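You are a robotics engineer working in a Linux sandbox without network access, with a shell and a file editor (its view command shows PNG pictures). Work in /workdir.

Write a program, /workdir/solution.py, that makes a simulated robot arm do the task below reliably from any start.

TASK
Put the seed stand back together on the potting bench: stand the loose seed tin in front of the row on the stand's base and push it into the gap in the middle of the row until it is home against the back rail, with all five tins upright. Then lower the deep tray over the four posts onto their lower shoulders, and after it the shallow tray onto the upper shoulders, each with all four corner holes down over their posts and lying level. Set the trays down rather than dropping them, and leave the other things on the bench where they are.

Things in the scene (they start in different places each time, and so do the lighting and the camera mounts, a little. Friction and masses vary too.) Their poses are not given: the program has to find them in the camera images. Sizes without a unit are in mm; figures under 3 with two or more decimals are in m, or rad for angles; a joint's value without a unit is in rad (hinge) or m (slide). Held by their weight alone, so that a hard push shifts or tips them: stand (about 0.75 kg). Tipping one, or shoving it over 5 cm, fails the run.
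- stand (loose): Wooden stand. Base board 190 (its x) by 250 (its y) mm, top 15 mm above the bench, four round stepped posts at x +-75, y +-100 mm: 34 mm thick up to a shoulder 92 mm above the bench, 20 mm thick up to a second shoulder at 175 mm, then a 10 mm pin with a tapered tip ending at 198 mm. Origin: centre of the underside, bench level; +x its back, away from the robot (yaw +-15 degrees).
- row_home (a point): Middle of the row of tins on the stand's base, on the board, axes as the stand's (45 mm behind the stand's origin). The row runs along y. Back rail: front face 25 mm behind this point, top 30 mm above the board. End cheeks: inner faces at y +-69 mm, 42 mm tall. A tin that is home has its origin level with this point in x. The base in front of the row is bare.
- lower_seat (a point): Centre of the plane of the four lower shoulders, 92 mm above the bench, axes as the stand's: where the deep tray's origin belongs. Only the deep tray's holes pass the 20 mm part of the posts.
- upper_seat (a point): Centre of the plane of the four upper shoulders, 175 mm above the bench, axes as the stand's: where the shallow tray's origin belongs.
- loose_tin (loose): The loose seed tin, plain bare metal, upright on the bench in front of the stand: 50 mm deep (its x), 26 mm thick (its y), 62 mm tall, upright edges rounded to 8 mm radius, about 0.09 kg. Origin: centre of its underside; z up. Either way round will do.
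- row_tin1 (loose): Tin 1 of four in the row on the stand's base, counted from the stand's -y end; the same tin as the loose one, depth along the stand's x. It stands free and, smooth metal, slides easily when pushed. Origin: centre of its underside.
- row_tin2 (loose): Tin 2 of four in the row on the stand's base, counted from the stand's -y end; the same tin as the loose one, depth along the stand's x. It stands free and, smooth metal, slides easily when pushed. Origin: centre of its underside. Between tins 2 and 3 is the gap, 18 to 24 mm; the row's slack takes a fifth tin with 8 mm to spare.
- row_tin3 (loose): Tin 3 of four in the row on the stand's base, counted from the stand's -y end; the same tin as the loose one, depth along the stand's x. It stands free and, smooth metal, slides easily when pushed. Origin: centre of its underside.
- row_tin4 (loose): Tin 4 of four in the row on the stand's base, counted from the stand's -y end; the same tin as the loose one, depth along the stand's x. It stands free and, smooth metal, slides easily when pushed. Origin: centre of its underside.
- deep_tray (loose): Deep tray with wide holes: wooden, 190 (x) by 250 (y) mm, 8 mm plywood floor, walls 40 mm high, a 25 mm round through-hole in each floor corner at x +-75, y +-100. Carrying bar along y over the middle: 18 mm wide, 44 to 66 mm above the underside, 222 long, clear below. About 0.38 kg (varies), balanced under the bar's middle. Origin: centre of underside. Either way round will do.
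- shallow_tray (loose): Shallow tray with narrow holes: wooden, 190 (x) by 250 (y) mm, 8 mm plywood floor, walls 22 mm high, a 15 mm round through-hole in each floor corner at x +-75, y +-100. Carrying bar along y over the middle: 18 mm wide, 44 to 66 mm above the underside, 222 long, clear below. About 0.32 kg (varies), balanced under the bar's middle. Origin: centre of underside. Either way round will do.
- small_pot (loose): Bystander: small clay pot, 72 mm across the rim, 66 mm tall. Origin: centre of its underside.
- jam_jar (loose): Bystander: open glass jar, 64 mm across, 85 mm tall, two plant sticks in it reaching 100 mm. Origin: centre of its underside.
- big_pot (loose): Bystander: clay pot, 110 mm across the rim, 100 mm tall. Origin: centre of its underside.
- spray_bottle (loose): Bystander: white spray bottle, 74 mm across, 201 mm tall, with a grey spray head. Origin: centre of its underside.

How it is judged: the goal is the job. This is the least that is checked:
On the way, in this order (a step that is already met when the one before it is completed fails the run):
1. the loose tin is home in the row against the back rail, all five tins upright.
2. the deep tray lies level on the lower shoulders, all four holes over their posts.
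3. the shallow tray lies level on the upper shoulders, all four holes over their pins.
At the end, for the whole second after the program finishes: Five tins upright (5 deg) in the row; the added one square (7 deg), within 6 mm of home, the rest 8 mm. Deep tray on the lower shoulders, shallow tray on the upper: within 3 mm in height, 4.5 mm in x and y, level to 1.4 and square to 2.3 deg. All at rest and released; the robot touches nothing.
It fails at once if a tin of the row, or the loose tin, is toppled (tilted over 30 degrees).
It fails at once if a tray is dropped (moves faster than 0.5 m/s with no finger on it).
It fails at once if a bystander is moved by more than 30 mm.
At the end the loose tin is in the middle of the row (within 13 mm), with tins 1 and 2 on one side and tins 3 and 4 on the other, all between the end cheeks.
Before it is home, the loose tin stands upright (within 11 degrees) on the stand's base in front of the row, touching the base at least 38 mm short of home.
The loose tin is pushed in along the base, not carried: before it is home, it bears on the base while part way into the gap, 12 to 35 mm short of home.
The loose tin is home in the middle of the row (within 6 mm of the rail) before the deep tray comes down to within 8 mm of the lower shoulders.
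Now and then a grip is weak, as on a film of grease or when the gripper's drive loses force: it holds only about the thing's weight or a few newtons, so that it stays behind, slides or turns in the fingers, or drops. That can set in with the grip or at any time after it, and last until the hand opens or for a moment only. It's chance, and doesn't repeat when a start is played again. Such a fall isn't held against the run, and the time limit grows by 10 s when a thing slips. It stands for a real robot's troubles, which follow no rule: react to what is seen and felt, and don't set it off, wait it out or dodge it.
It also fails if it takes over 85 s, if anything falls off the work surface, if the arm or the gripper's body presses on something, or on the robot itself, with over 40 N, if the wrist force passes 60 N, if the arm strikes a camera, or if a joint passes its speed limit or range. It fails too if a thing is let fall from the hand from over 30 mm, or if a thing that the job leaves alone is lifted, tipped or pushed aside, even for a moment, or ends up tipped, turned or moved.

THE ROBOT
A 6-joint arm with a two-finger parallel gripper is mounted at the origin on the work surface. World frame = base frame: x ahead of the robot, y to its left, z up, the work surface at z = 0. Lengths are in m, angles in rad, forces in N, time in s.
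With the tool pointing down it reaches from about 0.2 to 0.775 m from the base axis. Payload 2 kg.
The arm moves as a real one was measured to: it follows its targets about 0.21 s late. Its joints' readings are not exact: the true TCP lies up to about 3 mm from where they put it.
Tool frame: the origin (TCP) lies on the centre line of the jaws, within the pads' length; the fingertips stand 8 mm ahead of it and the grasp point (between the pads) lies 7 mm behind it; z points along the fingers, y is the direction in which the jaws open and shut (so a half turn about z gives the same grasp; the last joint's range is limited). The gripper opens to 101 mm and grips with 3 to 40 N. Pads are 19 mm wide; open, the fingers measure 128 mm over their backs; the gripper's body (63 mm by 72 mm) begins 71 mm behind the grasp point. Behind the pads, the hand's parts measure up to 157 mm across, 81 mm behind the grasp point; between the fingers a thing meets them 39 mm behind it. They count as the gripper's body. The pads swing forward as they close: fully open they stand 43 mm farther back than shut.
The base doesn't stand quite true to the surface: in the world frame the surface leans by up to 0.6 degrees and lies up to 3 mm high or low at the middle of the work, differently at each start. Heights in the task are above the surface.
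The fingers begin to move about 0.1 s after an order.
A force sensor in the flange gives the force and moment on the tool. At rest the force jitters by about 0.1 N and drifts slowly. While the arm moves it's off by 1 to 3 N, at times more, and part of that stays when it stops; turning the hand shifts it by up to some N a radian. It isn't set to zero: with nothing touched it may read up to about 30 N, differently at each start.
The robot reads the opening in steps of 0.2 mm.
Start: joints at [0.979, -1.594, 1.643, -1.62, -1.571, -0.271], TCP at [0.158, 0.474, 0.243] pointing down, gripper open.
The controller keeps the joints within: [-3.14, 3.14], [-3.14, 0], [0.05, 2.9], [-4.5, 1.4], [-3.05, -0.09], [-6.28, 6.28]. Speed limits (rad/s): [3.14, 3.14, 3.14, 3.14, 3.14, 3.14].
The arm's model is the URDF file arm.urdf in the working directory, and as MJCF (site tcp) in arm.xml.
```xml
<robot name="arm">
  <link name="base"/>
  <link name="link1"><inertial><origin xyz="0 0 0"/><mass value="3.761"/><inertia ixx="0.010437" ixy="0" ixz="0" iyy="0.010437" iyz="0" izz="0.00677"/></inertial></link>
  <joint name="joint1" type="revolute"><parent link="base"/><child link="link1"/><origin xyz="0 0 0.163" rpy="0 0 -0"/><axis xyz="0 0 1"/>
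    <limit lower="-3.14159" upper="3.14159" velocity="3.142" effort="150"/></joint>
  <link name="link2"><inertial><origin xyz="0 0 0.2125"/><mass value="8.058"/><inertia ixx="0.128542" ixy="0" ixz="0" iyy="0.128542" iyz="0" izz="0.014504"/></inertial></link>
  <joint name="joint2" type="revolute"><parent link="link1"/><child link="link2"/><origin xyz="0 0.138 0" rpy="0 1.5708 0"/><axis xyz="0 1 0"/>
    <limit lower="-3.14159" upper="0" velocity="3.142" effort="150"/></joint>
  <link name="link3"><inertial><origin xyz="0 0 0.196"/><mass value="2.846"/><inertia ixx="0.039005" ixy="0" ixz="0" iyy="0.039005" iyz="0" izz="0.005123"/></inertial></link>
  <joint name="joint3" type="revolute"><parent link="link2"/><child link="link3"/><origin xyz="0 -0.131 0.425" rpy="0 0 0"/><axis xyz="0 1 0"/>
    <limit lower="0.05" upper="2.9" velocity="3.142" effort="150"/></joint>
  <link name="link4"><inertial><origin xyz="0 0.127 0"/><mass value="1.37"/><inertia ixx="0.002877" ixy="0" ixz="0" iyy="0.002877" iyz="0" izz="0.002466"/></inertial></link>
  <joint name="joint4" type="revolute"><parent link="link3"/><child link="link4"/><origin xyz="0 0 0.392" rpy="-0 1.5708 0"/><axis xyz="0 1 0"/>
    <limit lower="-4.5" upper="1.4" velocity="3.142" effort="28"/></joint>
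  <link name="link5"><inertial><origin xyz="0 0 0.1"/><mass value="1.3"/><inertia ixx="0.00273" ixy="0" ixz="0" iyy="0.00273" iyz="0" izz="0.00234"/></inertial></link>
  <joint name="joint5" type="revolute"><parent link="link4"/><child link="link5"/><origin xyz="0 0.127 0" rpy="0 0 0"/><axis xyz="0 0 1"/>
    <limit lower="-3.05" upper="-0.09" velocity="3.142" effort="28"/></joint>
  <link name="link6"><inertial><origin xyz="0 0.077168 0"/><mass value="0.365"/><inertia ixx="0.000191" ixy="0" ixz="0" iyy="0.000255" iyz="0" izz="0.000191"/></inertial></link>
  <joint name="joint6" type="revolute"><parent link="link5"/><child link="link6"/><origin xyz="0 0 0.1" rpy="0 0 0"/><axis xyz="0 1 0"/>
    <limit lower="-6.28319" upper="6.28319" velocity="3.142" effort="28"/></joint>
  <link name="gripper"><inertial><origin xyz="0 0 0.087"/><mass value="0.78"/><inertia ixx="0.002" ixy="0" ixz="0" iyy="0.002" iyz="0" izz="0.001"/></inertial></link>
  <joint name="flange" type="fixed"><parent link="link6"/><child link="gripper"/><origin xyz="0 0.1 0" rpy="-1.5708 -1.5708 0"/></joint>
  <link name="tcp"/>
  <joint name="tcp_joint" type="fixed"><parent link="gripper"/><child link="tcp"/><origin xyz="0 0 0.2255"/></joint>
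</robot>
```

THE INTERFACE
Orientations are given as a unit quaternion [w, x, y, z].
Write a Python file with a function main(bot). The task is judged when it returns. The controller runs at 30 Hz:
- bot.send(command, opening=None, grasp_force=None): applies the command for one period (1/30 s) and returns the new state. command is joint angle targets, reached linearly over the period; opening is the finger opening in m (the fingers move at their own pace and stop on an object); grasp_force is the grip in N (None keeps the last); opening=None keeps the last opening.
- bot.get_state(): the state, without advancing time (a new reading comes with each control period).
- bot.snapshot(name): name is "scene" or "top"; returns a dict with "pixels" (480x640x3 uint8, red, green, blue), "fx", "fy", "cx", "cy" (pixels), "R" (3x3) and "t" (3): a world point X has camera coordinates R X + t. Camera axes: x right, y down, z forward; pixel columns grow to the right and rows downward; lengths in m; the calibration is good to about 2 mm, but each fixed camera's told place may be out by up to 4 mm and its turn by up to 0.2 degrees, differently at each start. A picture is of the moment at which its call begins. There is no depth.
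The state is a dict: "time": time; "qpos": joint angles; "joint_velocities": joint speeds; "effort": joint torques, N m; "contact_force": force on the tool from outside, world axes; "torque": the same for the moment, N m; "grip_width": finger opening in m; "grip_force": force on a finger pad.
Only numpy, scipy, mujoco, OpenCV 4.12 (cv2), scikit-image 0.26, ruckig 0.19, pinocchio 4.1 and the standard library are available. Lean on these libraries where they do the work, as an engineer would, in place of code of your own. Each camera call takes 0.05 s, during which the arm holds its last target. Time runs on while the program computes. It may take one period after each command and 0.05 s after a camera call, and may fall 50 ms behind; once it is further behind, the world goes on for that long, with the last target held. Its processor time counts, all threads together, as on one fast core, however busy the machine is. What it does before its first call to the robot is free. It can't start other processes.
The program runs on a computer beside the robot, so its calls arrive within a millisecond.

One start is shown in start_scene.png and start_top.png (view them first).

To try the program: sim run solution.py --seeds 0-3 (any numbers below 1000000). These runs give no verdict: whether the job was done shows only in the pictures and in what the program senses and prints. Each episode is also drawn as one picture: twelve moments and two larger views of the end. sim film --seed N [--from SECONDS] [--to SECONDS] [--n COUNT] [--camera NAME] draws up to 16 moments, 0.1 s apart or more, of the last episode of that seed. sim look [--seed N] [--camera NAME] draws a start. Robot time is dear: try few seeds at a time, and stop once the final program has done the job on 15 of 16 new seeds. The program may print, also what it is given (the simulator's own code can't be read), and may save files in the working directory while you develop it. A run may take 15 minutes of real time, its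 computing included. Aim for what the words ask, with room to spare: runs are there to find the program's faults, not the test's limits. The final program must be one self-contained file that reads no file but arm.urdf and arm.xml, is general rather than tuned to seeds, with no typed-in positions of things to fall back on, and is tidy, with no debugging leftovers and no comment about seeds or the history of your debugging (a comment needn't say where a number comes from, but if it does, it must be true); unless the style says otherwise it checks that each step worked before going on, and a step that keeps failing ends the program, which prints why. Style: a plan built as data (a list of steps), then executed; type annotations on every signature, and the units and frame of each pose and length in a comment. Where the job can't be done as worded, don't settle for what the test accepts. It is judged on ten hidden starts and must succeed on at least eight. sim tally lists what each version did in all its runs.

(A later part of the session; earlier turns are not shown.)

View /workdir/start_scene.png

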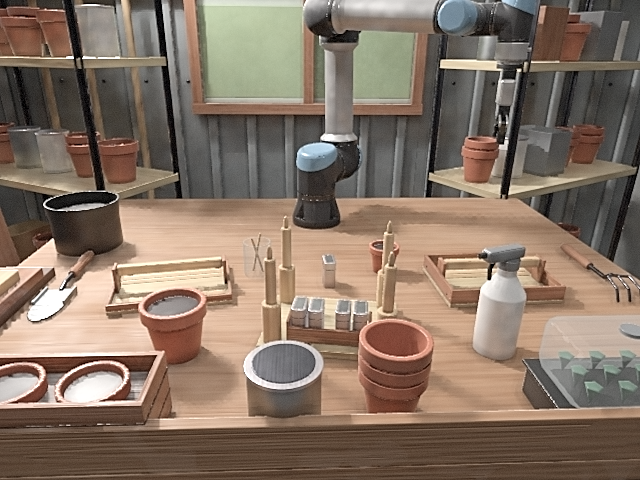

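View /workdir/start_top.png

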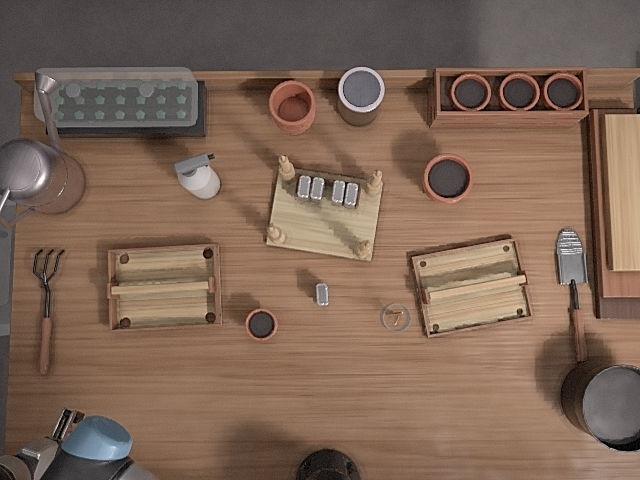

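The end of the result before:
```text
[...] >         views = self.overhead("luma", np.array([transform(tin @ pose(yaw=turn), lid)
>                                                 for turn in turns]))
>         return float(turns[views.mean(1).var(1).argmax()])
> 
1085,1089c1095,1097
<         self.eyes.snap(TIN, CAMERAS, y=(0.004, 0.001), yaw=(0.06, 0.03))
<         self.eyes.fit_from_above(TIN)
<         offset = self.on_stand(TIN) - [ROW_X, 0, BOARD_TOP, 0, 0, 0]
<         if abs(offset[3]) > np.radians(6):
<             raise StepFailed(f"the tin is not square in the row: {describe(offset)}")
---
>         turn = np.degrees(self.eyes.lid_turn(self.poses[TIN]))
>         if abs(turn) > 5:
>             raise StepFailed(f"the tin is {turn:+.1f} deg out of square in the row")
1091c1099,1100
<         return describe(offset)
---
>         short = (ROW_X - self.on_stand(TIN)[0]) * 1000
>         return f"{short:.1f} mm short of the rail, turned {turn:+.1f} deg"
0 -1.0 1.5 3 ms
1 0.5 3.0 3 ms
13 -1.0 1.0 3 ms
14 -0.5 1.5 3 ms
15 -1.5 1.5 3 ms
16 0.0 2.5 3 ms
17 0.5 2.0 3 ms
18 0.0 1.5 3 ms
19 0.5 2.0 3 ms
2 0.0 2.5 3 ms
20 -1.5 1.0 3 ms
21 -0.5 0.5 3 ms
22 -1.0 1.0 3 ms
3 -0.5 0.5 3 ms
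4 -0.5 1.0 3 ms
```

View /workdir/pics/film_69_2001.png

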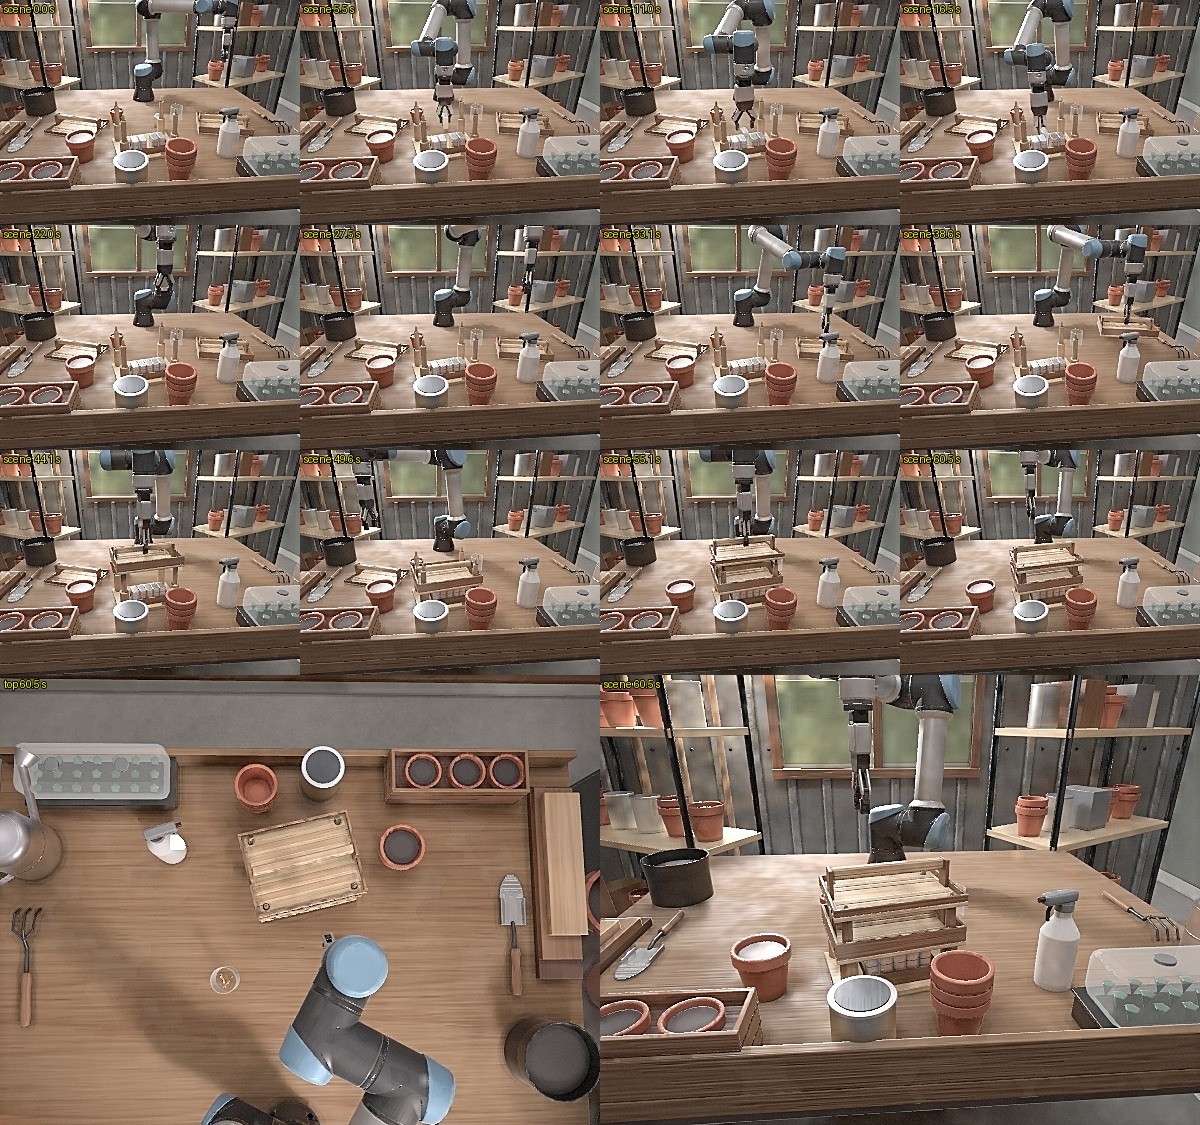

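```bash
cd /workdir && sim run solution.py --seeds 3000-3007 | tee data/final3.txt
```

```text
seed 3000: ran (47.84 s, 0.88 s of it while the program computed)
  peaks (forces smoothed over 0.04 s; joint_speed as a share of its limit): {'wrist_N': 24.34, 'joint_speed': 0.68}
  printed:
      0.0 s  find the things on the bench: done; stand at x 0.637, y -0.013 m, turned -9 deg
      9.1 s  stand the loose tin in front of the gap, try 1: the tin does not face the gap yet: off by +0.4, +4.1, +0.0 mm, turned -0.6 deg, tilted 0.0 deg
     14.5 s  stand the loose tin in front of the gap: done; off by +0.0, +0.0, +0.0 mm, turned -0.6 deg, tilted 0.0 deg
     20.8 s  push the tin home: done; 0.7 mm short of the rail, turned +0.0 deg
     35.5 s  seat the deep tray: done; off by +0.4, -0.3, +0.5 mm, turned -0.0 deg, tilted 0.3 deg
     46.4 s  seat the shallow tray: done; off by -0.5, -0.2, +1.0 mm, turned +0.0 deg, tilted 0.2 deg
    The seed stand is back together.
seed 3001: ran (42.88 s, 0.85 s of it while the program computed)
  peaks (forces smoothed over 0.04 s; joint_speed as a share of its limit): {'wrist_N': 20.34, 'joint_speed': 0.64}
  printed:
      0.0 s  find the things on the bench: done; stand at x 0.655, y +0.029 m, turned +6 deg
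      9.1 s  stand the loose tin in front of the gap: done; off by +0.5, +0.7, +0.0 mm, turned +0.2 deg, tilted 0.0 deg
     15.5 s  push the tin home: done; 0.2 mm short of the rail, turned -0.5 deg
     30.4 s  seat the deep tray: done; off by -0.4, -0.9, +0.3 mm, turned +0.0 deg, tilted 0.0 deg
     41.4 s  seat the shallow tray: done; off by -0.6, -0.8, +0.7 mm, turned +0.1 deg, tilted 0.1 deg
    The seed stand is back together.
seed 3002: ran (47.83 s, 0.87 s of it while the program computed)
  peaks (forces smoothed over 0.04 s; joint_speed as a share of its limit): {'wrist_N': 22.48, 'joint_speed': 0.67}
  printed:
      0.0 s  find the things on the bench: done; stand at x 0.624, y +0.003 m, turned -2 deg
      9.2 s  stand the loose tin in front of the gap, try 1: the tin does not face the gap yet: off by -0.0, +2.4, +0.0 mm, turned +0.0 deg, tilted 0.0 deg
     14.5 s  stand the loose tin in front of the gap: done; off by +0.0, -0.1, -0.0 mm, turned +0.1 deg, tilted 0.0 deg
     20.9 s  push the tin home: done; 0.2 mm short of the rail, turned +0.5 deg
     35.5 s  seat the deep tray: done; off by -0.6, -0.2, +0.1 mm, turned +0.3 deg, tilted 0.5 deg
     46.4 s  seat the shallow tray: done; off by -0.5, -1.1, +0.8 mm, turned +0.2 deg, tilted 0.1 deg
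    The seed stand is back together.
seed 3003: ran (47.72 s, 0.98 s of it while the program computed)
  peaks (forces smoothed over 0.04 s; joint_speed as a share of its limit): {'wrist_N': 21.96, 'joint_speed': 0.54}
  printed:
      0.0 s  find the things on the bench: done; stand at x 0.623, y +0.036 m, turned +5 deg
      8.8 s  stand the loose tin in front of the gap, try 1: the tin does not face the gap yet: off by -1.0, +2.9, +0.0 mm, turned +1.9 deg, tilted 0.0 deg
     14.2 s  stand the loose tin in front of the gap: done; off by +0.2, -0.2, +0.0 mm, turned +1.5 deg, tilted 0.0 deg
     20.3 s  push the tin home: done; 0.2 mm short of the rail, turned +0.0 deg
     35.3 s  seat the deep tray: done; off by +0.2, +0.3, -0.1 mm, turned +0.1 deg, tilted 0.6 deg
     46.2 s  seat the shallow tray: done; off by -0.0, +0.1, +0.6 mm, turned -0.0 deg, tilted 0.2 deg
    The seed stand is back together.
seed 3004: ran (47.77 s, 0.73 s of it while the program computed)
  peaks (forces smoothed over 0.04 s; joint_speed as a share of its limit): {'wrist_N': 18.3, 'joint_speed': 0.71}
  printed:
      0.0 s  find the things on the bench: done; stand at x 0.655, y +0.047 m, turned +3 deg
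      9.0 s  stand the loose tin in front of the gap, try 1: the tin does not face the gap yet: off by -0.4, +4.2, -0.0 mm, turned -0.0 deg, tilted 0.0 deg
     14.7 s  stand the loose tin in front of the gap: done; off by +0.2, -0.1, -0.0 mm, turned +0.9 deg, tilted 0.0 deg
     20.8 s  push the tin home: done; 0.7 mm short of the rail, turned +1.0 deg
     35.5 s  seat the deep tray: done; off by +1.2, -0.1, +0.2 mm, turned +0.1 deg, tilted 0.1 deg
     46.3 s  seat the shallow tray: done; off by -0.5, +0.1, +0.7 mm, turned +0.1 deg, tilted 0.4 deg
    The seed stand is back together.
seed 3005: ran (47.37 s, 0.8 s of it while the program computed)
  peaks (forces smoothed over 0.04 s; joint_speed as a share of its limit): {'wrist_N': 23.32, 'joint_speed': 0.71}
  printed:
      0.0 s  find the things on the bench: done; stand at x 0.624, y +0.037 m, turned +6 deg
      8.7 s  stand the loose tin in front of the gap, try 1: the tin does not face the gap yet: off by +0.6, -2.7, +0.0 mm, turned -0.7 deg, tilted 0.0 deg
     14.1 s  stand the loose tin in front of the gap: done; off by +0.1, +0.1, +0.0 mm, turned -0.3 deg, tilted 0.0 deg
     20.4 s  push the tin home: done; 0.2 mm short of the rail, turned -0.5 deg
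     35.1 s  seat the deep tray: done; off by -0.0, -0.1, +0.1 mm, turned +0.2 deg, tilted 0.4 deg
     45.9 s  seat the shallow tray: done; off by -0.2, +0.2, +0.3 mm, turned -0.0 deg, tilted 0.1 deg
    The seed stand is back together.
seed 3006: ran (51.17 s, 0.87 s of it while the program computed)
  peaks (forces smoothed over 0.04 s; joint_speed as a share of its limit): {'wrist_N': 29.84, 'joint_speed': 0.63}
  printed:
      0.0 s  find the things on the bench: done; stand at x 0.620, y -0.020 m, turned -5 deg
      7.8 s  stand the loose tin in front of the gap, try 1: the grip went weak, so the tin was put down again
     17.4 s  stand the loose tin in front of the gap: done; off by +0.1, -0.2, +0.0 mm, turned +0.1 deg, tilted 0.0 deg
     23.8 s  push the tin home: done; 0.7 mm short of the rail, turned +0.5 deg
     38.6 s  seat the deep tray: done; off by +0.4, -0.2, -0.4 mm, turned +0.1 deg, tilted 0.7 deg
     49.7 s  seat the shallow tray: done; off by -0.1, -0.1, +0.6 mm, turned +0.0 deg, tilted 0.2 deg
    The seed stand is back together.
seed 3007: ran (47.63 s, 0.97 s of it while the program computed)
  peaks (forces smoothed over 0.04 s; joint_speed as a share of its limit): {'wrist_N': 22.81, 'joint_speed': 0.65}
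  printed:
      0.0 s  find the things on the bench: done; stand at x 0.637, y -0.007 m, turned +11 deg
      8.9 s  stand the loose tin in front of the gap, try 1: the tin does not face the gap yet: off by -0.2, +3.4, +0.0 mm, turned +1.2 deg, tilted 0.0 deg
     14.3 s  stand the loose tin in front of the gap: done; off by +0.2, -0.0, +0.0 mm, turned +0.3 deg, tilted 0.0 deg
     20.4 s  push the tin home: done; 0.7 mm short of the rail, turned +1.5 deg
     35.2 s  seat the deep tray: done; off by +0.4, +0.5, +0.3 mm, turned +0.0 deg, tilted 0.2 deg
     46.2 s  seat the shallow tray: done; off by +0.1, +0.3, +0.5 mm, turned +0.1 deg, tilted 0.2 deg
    The seed stand is back together.
seed 3000 drawn, picture: /workdir/pics/film_77_3000.png
seed 3001 drawn, picture: /workdir/pics/film_77_3001.png
seed 3002 drawn, picture: /workdir/pics/film_77_3002.png
seed 3003 drawn, picture: /workdir/pics/film_77_3003.png
seed 3004 drawn, picture: /workdir/pics/film_77_3004.png
seed 3005 drawn, picture: /workdir/pics/film_77_3005.png
seed 3006 drawn, picture: /workdir/pics/film_77_3006.png
seed 3007 drawn, picture: /workdir/pics/film_77_3007.png
8 run
```

```bash
cd /workdir && sim run solution.py --seeds 3008-3015 | tee data/final4.txt; sim tally | tail -4
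```

```text
seed 3008: ran (60.31 s, 1.91 s of it while the program computed)
  peaks (forces smoothed over 0.04 s; joint_speed as a share of its limit): {'wrist_N': 25.15, 'joint_speed': 0.68}
  printed:
      0.0 s  find the things on the bench: done; stand at x 0.654, y +0.041 m, turned +7 deg
      9.4 s  stand the loose tin in front of the gap, try 1: the tin does not face the gap yet: off by +0.7, +1.8, +0.0 mm, turned +0.0 deg, tilted 0.0 deg
     14.8 s  stand the loose tin in front of the gap: done; off by -0.1, +0.0, +0.0 mm, turned +0.3 deg, tilted 0.0 deg
     20.9 s  push the tin home: done; 1.2 mm short of the rail, turned +0.5 deg
     35.9 s  seat the deep tray: done; off by +0.2, +0.3, +0.1 mm, turned -0.1 deg, tilted 0.2 deg
     40.7 s  seat the shallow tray, try 1: the grip went weak, so the tray was put down again
     53.5 s  seat the shallow tray, try 2: the stand is not where it was
     54.9 s  seat the shallow tray, try 3: the stand is not where it was
     57.5 s  seat the shallow tray, try 4: the stand is not where it was
     58.9 s  seat the shallow tray, try 5: the stand is not where it was
    Giving up: could not seat the shallow tray.
seed 3009: ran (57.03 s, 0.93 s of it while the program computed)
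  peaks (forces smoothed over 0.04 s; joint_speed as a share of its limit): {'wrist_N': 18.89, 'joint_speed': 0.61}
  printed:
      0.0 s  find the things on the bench: done; stand at x 0.651, y -0.023 m, turned -13 deg
      7.5 s  stand the loose tin in front of the gap, try 1: the grip went weak, so the tin was put down again
     17.5 s  stand the loose tin in front of the gap, try 2: the tin does not face the gap yet: off by +0.1, -1.5, +0.0 mm, turned +0.4 deg, tilted 0.0 deg
     23.2 s  stand the loose tin in front of the gap: done; off by +0.2, -0.0, +0.0 mm, turned +0.0 deg, tilted 0.0 deg
     29.6 s  push the tin home: done; 1.2 mm short of the rail, turned +0.5 deg
     44.6 s  seat the deep tray: done; off by +0.1, -0.4, +0.1 mm, turned +0.2 deg, tilted 0.1 deg
     55.6 s  seat the shallow tray: done; off by -0.0, -0.3, +0.3 mm, turned +0.0 deg, tilted 0.1 deg
    The seed stand is back together.
seed 3010: ran (47.78 s, 0.92 s of it while the program computed)
  peaks (forces smoothed over 0.04 s; joint_speed as a share of its limit): {'wrist_N': 24.88, 'joint_speed': 0.62}
  printed:
      0.0 s  find the things on the bench: done; stand at x 0.624, y -0.020 m, turned -11 deg
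      8.8 s  stand the loose tin in front of the gap, try 1: the tin does not face the gap yet: off by -0.5, +3.5, +0.0 mm, turned -0.7 deg, tilted 0.0 deg
     14.2 s  stand the loose tin in front of the gap: done; off by -0.0, +0.0, +0.0 mm, turned -0.1 deg, tilted 0.0 deg
     20.5 s  push the tin home: done; 0.2 mm short of the rail, turned +2.0 deg
     35.4 s  seat the deep tray: done; off by +0.0, -0.1, +0.4 mm, turned -0.1 deg, tilted 0.3 deg
     46.3 s  seat the shallow tray: done; off by +0.1, -0.1, +0.1 mm, turned +0.2 deg, tilted 0.1 deg
    The seed stand is back together.
seed 3011: ran (42.5 s, 0.8 s of it while the program computed)
  peaks (forces smoothed over 0.04 s; joint_speed as a share of its limit): {'wrist_N': 23.13, 'joint_speed': 0.61}
  printed:
      0.0 s  find the things on the bench: done; stand at x 0.651, y +0.006 m, turned +1 deg
      9.0 s  stand the loose tin in front of the gap: done; off by -0.8, +0.6, +0.0 mm, turned +3.0 deg, tilted 0.0 deg
     15.5 s  push the tin home: done; 0.2 mm short of the rail, turned +1.5 deg
     30.1 s  seat the deep tray: done; off by -0.5, +0.4, -0.1 mm, turned -0.1 deg, tilted 0.5 deg
     41.1 s  seat the shallow tray: done; off by -0.2, +0.1, +0.5 mm, turned +0.2 deg, tilted 0.1 deg
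    The seed stand is back together.
seed 3012: ran (54.83 s, 1.03 s of it while the program computed)
  peaks (forces smoothed over 0.04 s; joint_speed as a share of its limit): {'wrist_N': 23.33, 'joint_speed': 0.68}
  printed:
      0.0 s  find the things on the bench: done; stand at x 0.627, y -0.021 m, turned -3 deg
      9.2 s  stand the loose tin in front of the gap, try 1: the tin does not face the gap yet: off by +1.0, +2.1, +0.0 mm, turned -0.3 deg, tilted 0.0 deg
     14.6 s  stand the loose tin in front of the gap: done; off by -0.0, -0.2, +0.0 mm, turned -0.3 deg, tilted 0.0 deg
     20.9 s  push the tin home: done; 1.2 mm short of the rail, turned +2.0 deg
     35.5 s  seat the deep tray: done; off by -0.1, -0.1, -0.1 mm, turned +0.3 deg, tilted 0.5 deg
     40.3 s  seat the shallow tray, try 1: the grip went weak, so the tray was put down again
     53.4 s  seat the shallow tray: done; off by -0.8, -1.1, +0.4 mm, turned +0.4 deg, tilted 0.2 deg
    The seed stand is back together.
seed 3013: ran (54.14 s, 1.11 s of it while the program computed)
  peaks (forces smoothed over 0.04 s; joint_speed as a share of its limit): {'wrist_N': 20.52, 'joint_speed': 0.65}
  printed:
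      0.0 s  find the things on the bench: done; stand at x 0.624, y -0.011 m, turned -9 deg
      8.8 s  stand the loose tin in front of the gap, try 1: the tin does not face the gap yet: off by -0.4, +2.3, +0.0 mm, turned -0.2 deg, tilted 0.0 deg
     14.3 s  stand the loose tin in front of the gap: done; off by +0.1, +0.2, -0.0 mm, turned -0.9 deg, tilted 0.0 deg
     20.4 s  push the tin home: done; 1.2 mm short of the rail, turned +0.0 deg
     35.2 s  seat the deep tray: done; off by +0.4, +0.4, +0.2 mm, turned +0.1 deg, tilted 0.4 deg
     39.9 s  seat the shallow tray, try 1: the grip went weak, so the tray was put down again
     52.7 s  seat the shallow tray: done; off by -0.5, +0.4, +0.5 mm, turned -0.0 deg, tilted 0.4 deg
    The seed stand is back together.
seed 3014: ran (47.99 s, 0.76 s of it while the program computed)
  peaks (forces smoothed over 0.04 s; joint_speed as a share of its limit): {'wrist_N': 20.72, 'joint_speed': 0.46}
  printed:
      0.0 s  find the things on the bench: done; stand at x 0.642, y -0.039 m, turned +14 deg
      9.7 s  stand the loose tin in front of the gap, try 1: the tin does not face the gap yet: off by +4.5, +6.3, +0.0 mm, turned -0.4 deg, tilted 0.0 deg
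     15.1 s  stand the loose tin in front of the gap: done; off by +0.1, -0.2, +0.0 mm, turned -0.5 deg, tilted 0.0 deg
     21.2 s  push the tin home: done; 0.2 mm short of the rail, turned +0.0 deg
     35.9 s  seat the deep tray: done; off by -0.8, +0.2, +0.9 mm, turned -0.2 deg, tilted 0.3 deg
     46.6 s  seat the shallow tray: done; off by -0.6, -0.1, +1.0 mm, turned +0.4 deg, tilted 0.6 deg
    The seed stand is back together.
seed 3015: ran (47.61 s, 0.84 s of it while the program computed)
  peaks (forces smoothed over 0.04 s; joint_speed as a share of its limit): {'wrist_N': 27.71, 'joint_speed': 0.59}
  printed:
      0.0 s  find the things on the bench: done; stand at x 0.621, y -0.022 m, turned -4 deg
      9.0 s  stand the loose tin in front of the gap, try 1: the tin does not face the gap yet: off by -0.5, +2.7, +0.0 mm, turned +1.2 deg, tilted 0.0 deg
     14.4 s  stand the loose tin in front of the gap: done; off by +0.2, -0.0, +0.0 mm, turned +0.9 deg, tilted 0.0 deg
     20.7 s  push the tin home: done; -0.3 mm short of the rail, turned +0.0 deg
     35.3 s  seat the deep tray: done; off by +0.0, +0.2, -0.3 mm, turned +0.0 deg, tilted 0.6 deg
     46.1 s  seat the shallow tray: done; off by +0.1, -0.3, +0.5 mm, turned +0.2 deg, tilted 0.3 deg
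    The seed stand is back together.
seed 3008 drawn, picture: /workdir/pics/film_85_3008.png
seed 3009 drawn, picture: /workdir/pics/film_85_3009.png
seed 3010 drawn, picture: /workdir/pics/film_85_3010.png
seed 3011 drawn, picture: /workdir/pics/film_85_3011.png
seed 3012 drawn, picture: /workdir/pics/film_85_3012.png
seed 3013 drawn, picture: /workdir/pics/film_85_3013.png
seed 3014 drawn, picture: /workdir/pics/film_85_3014.png
seed 3015 drawn, picture: /workdir/pics/film_85_3015.png
8 run
version 13, dev/trial.py: 1 runs, on seeds 1005; peak wrist force 25 N, highest fall 0 mm, largest shift of a thing to be left alone 0 mm
version 14, dev/capture.py: 24 runs, on seeds 100-123; peak wrist force 0 N, highest fall 0 mm, largest shift of a thing to be left alone 0 mm
version 15, solution.py: 9 runs, on seeds 1005,2000-2007; peak wrist force 25 N, highest fall 0 mm, largest shift of a thing to be left alone 0 mm
version 16, solution.py as it stands: 16 runs, on seeds 3000-3015; peak wrist force 30 N, highest fall 0 mm, largest shift of a thing to be left alone 0 mm
```

View /workdir/pics/film_85_3008.png

```bash
cd /workdir && python - <<'E'
import cv2,numpy as np,glob
t=[]
for s in range(3000,3016):
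    im=cv2.imread(glob.glob('pics/film_*_%d.png'%s)[0])
    c=cv2.resize(im[675+160:675+340,600+190:600+410],None,fx=1.6,fy=1.6,interpolation=cv2.INTER_CUBIC)
    cv2.putText(c,str(s),(4,18),0,.6,(0,255,255),2);t.append(c)
cv2.imwrite('pics/ends.png',np.vstack([np.hstack(t[i:i+4]) for i in range(0,16,4)]))
E
```

View /workdir/pics/ends.png

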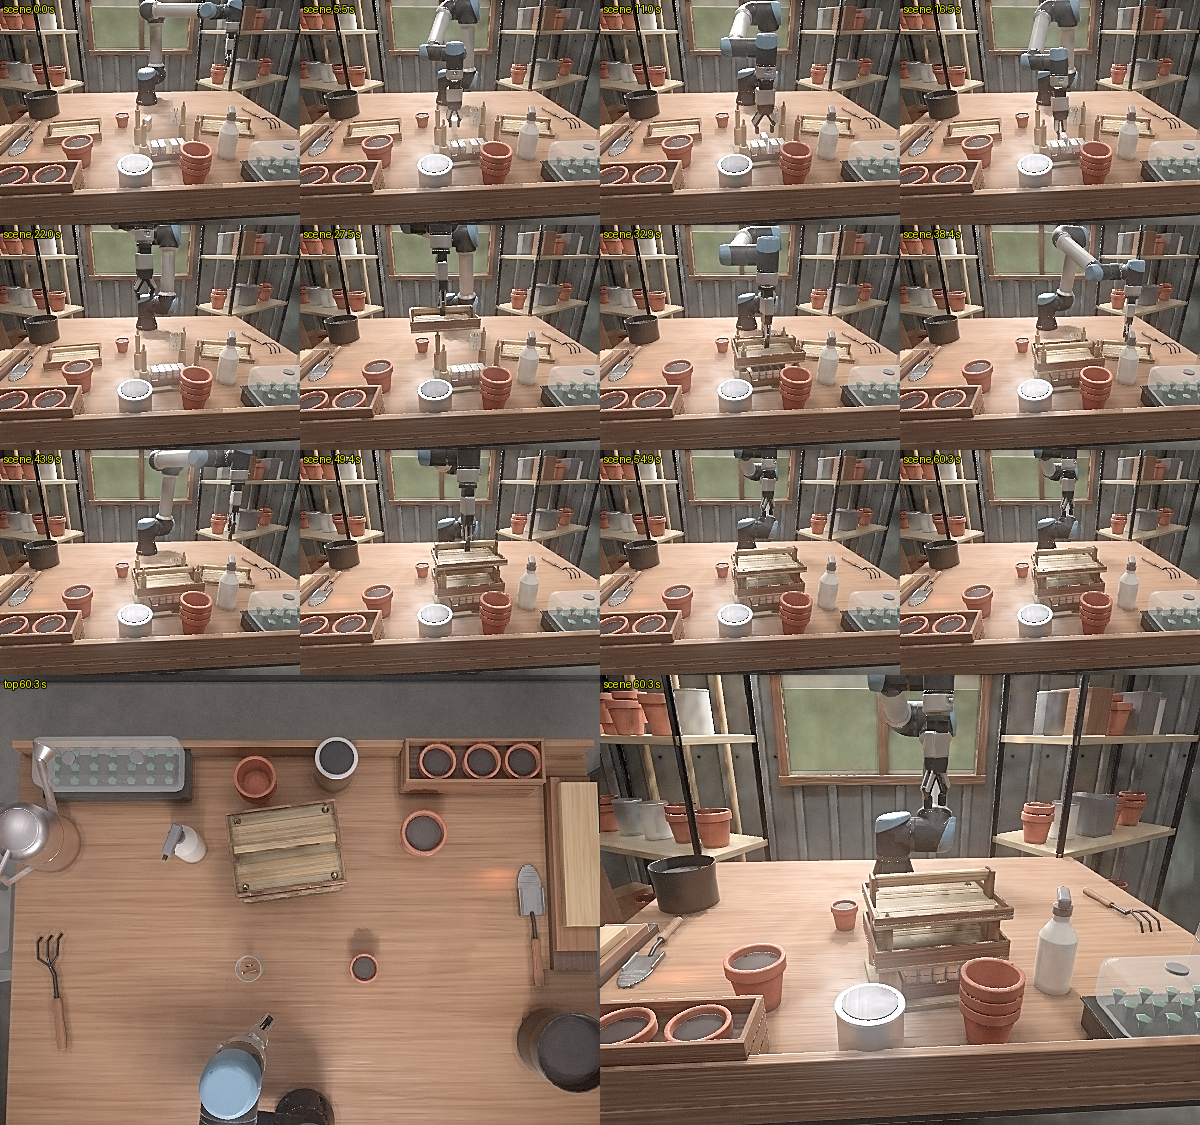

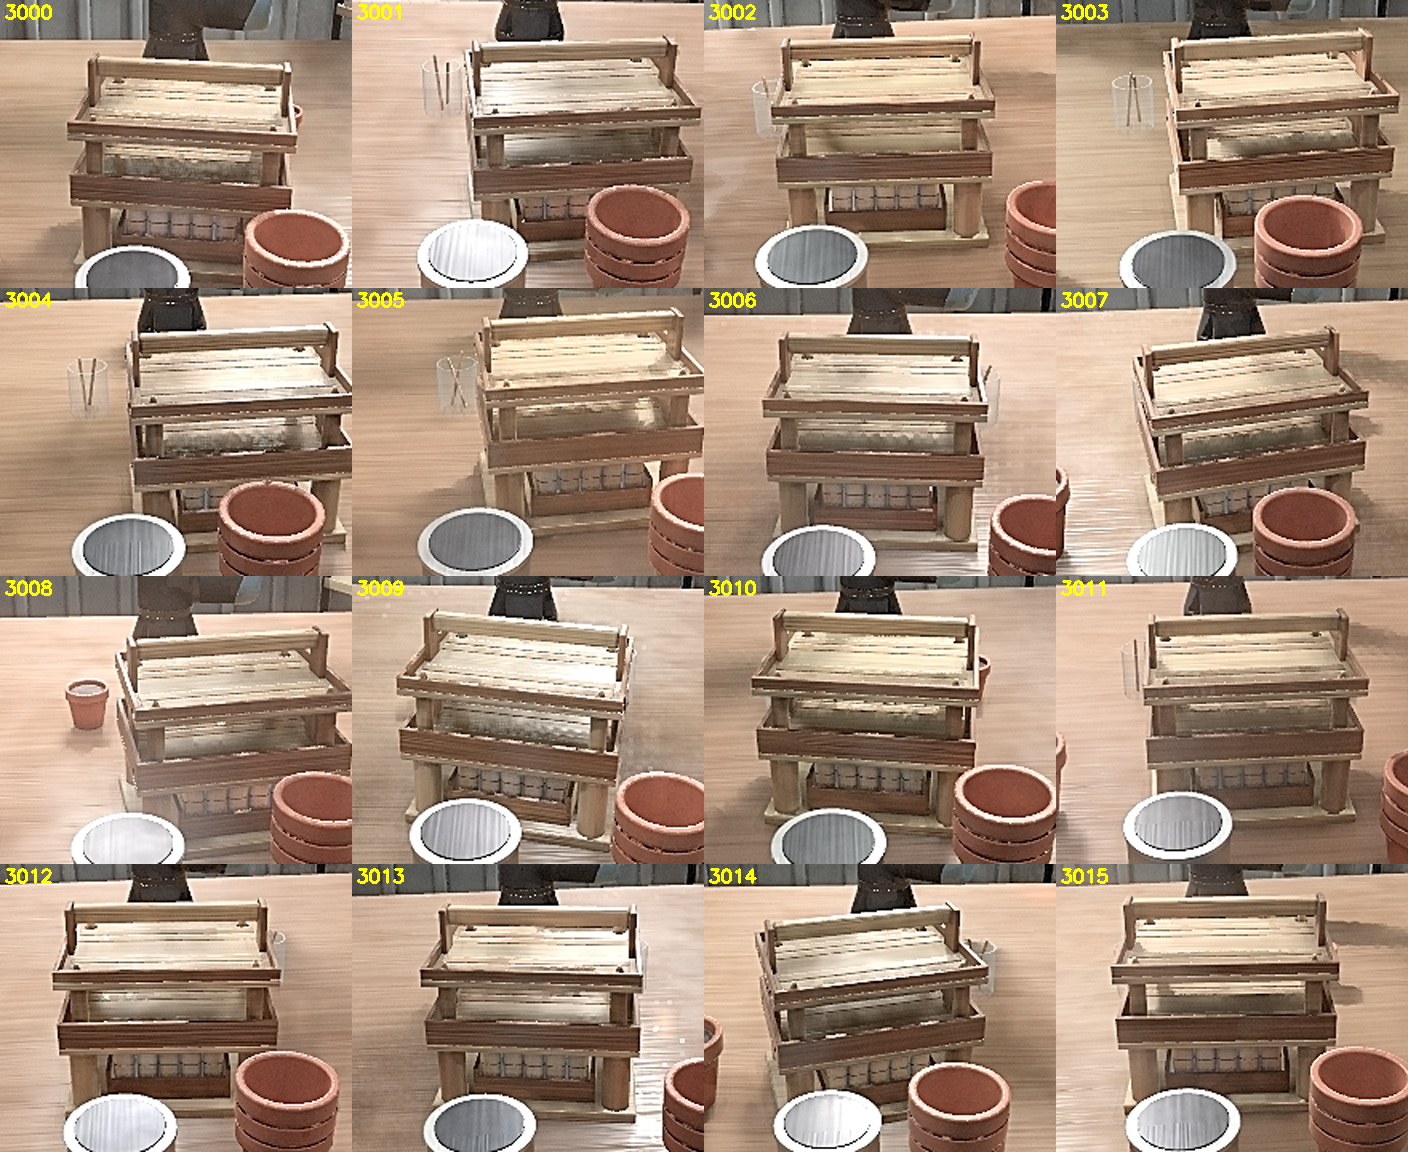

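```bash
cd /workdir && python - <<'E'
import ast,re
s=open('solution.py').read();t=ast.parse(s)
print('lines',s.count('\n'),'longest',max(map(len,s.splitlines())))
print('unannotated',[f.name for f in ast.walk(t) if isinstance(f,ast.FunctionDef) and (f.returns is None or any(a.annotation is None and a.arg!='self' for a in f.args.args))])
print('leftovers',re.findall(r'DEV|dbg|pickle|seeds?\s*\d',s),'files',set(re.findall(r'"[\w/]+\.\w{2,4}"',s)))
E
sim tally | tail -1
```

```text
lines 1279 longest 100
unannotated []
leftovers [] files {'"arm.xml"'}
version 16, solution.py as it stands: 16 runs, on seeds 3000-3015; peak wrist force 30 N, highest fall 0 mm, largest shift of a thing to be left alone 0 mm
```

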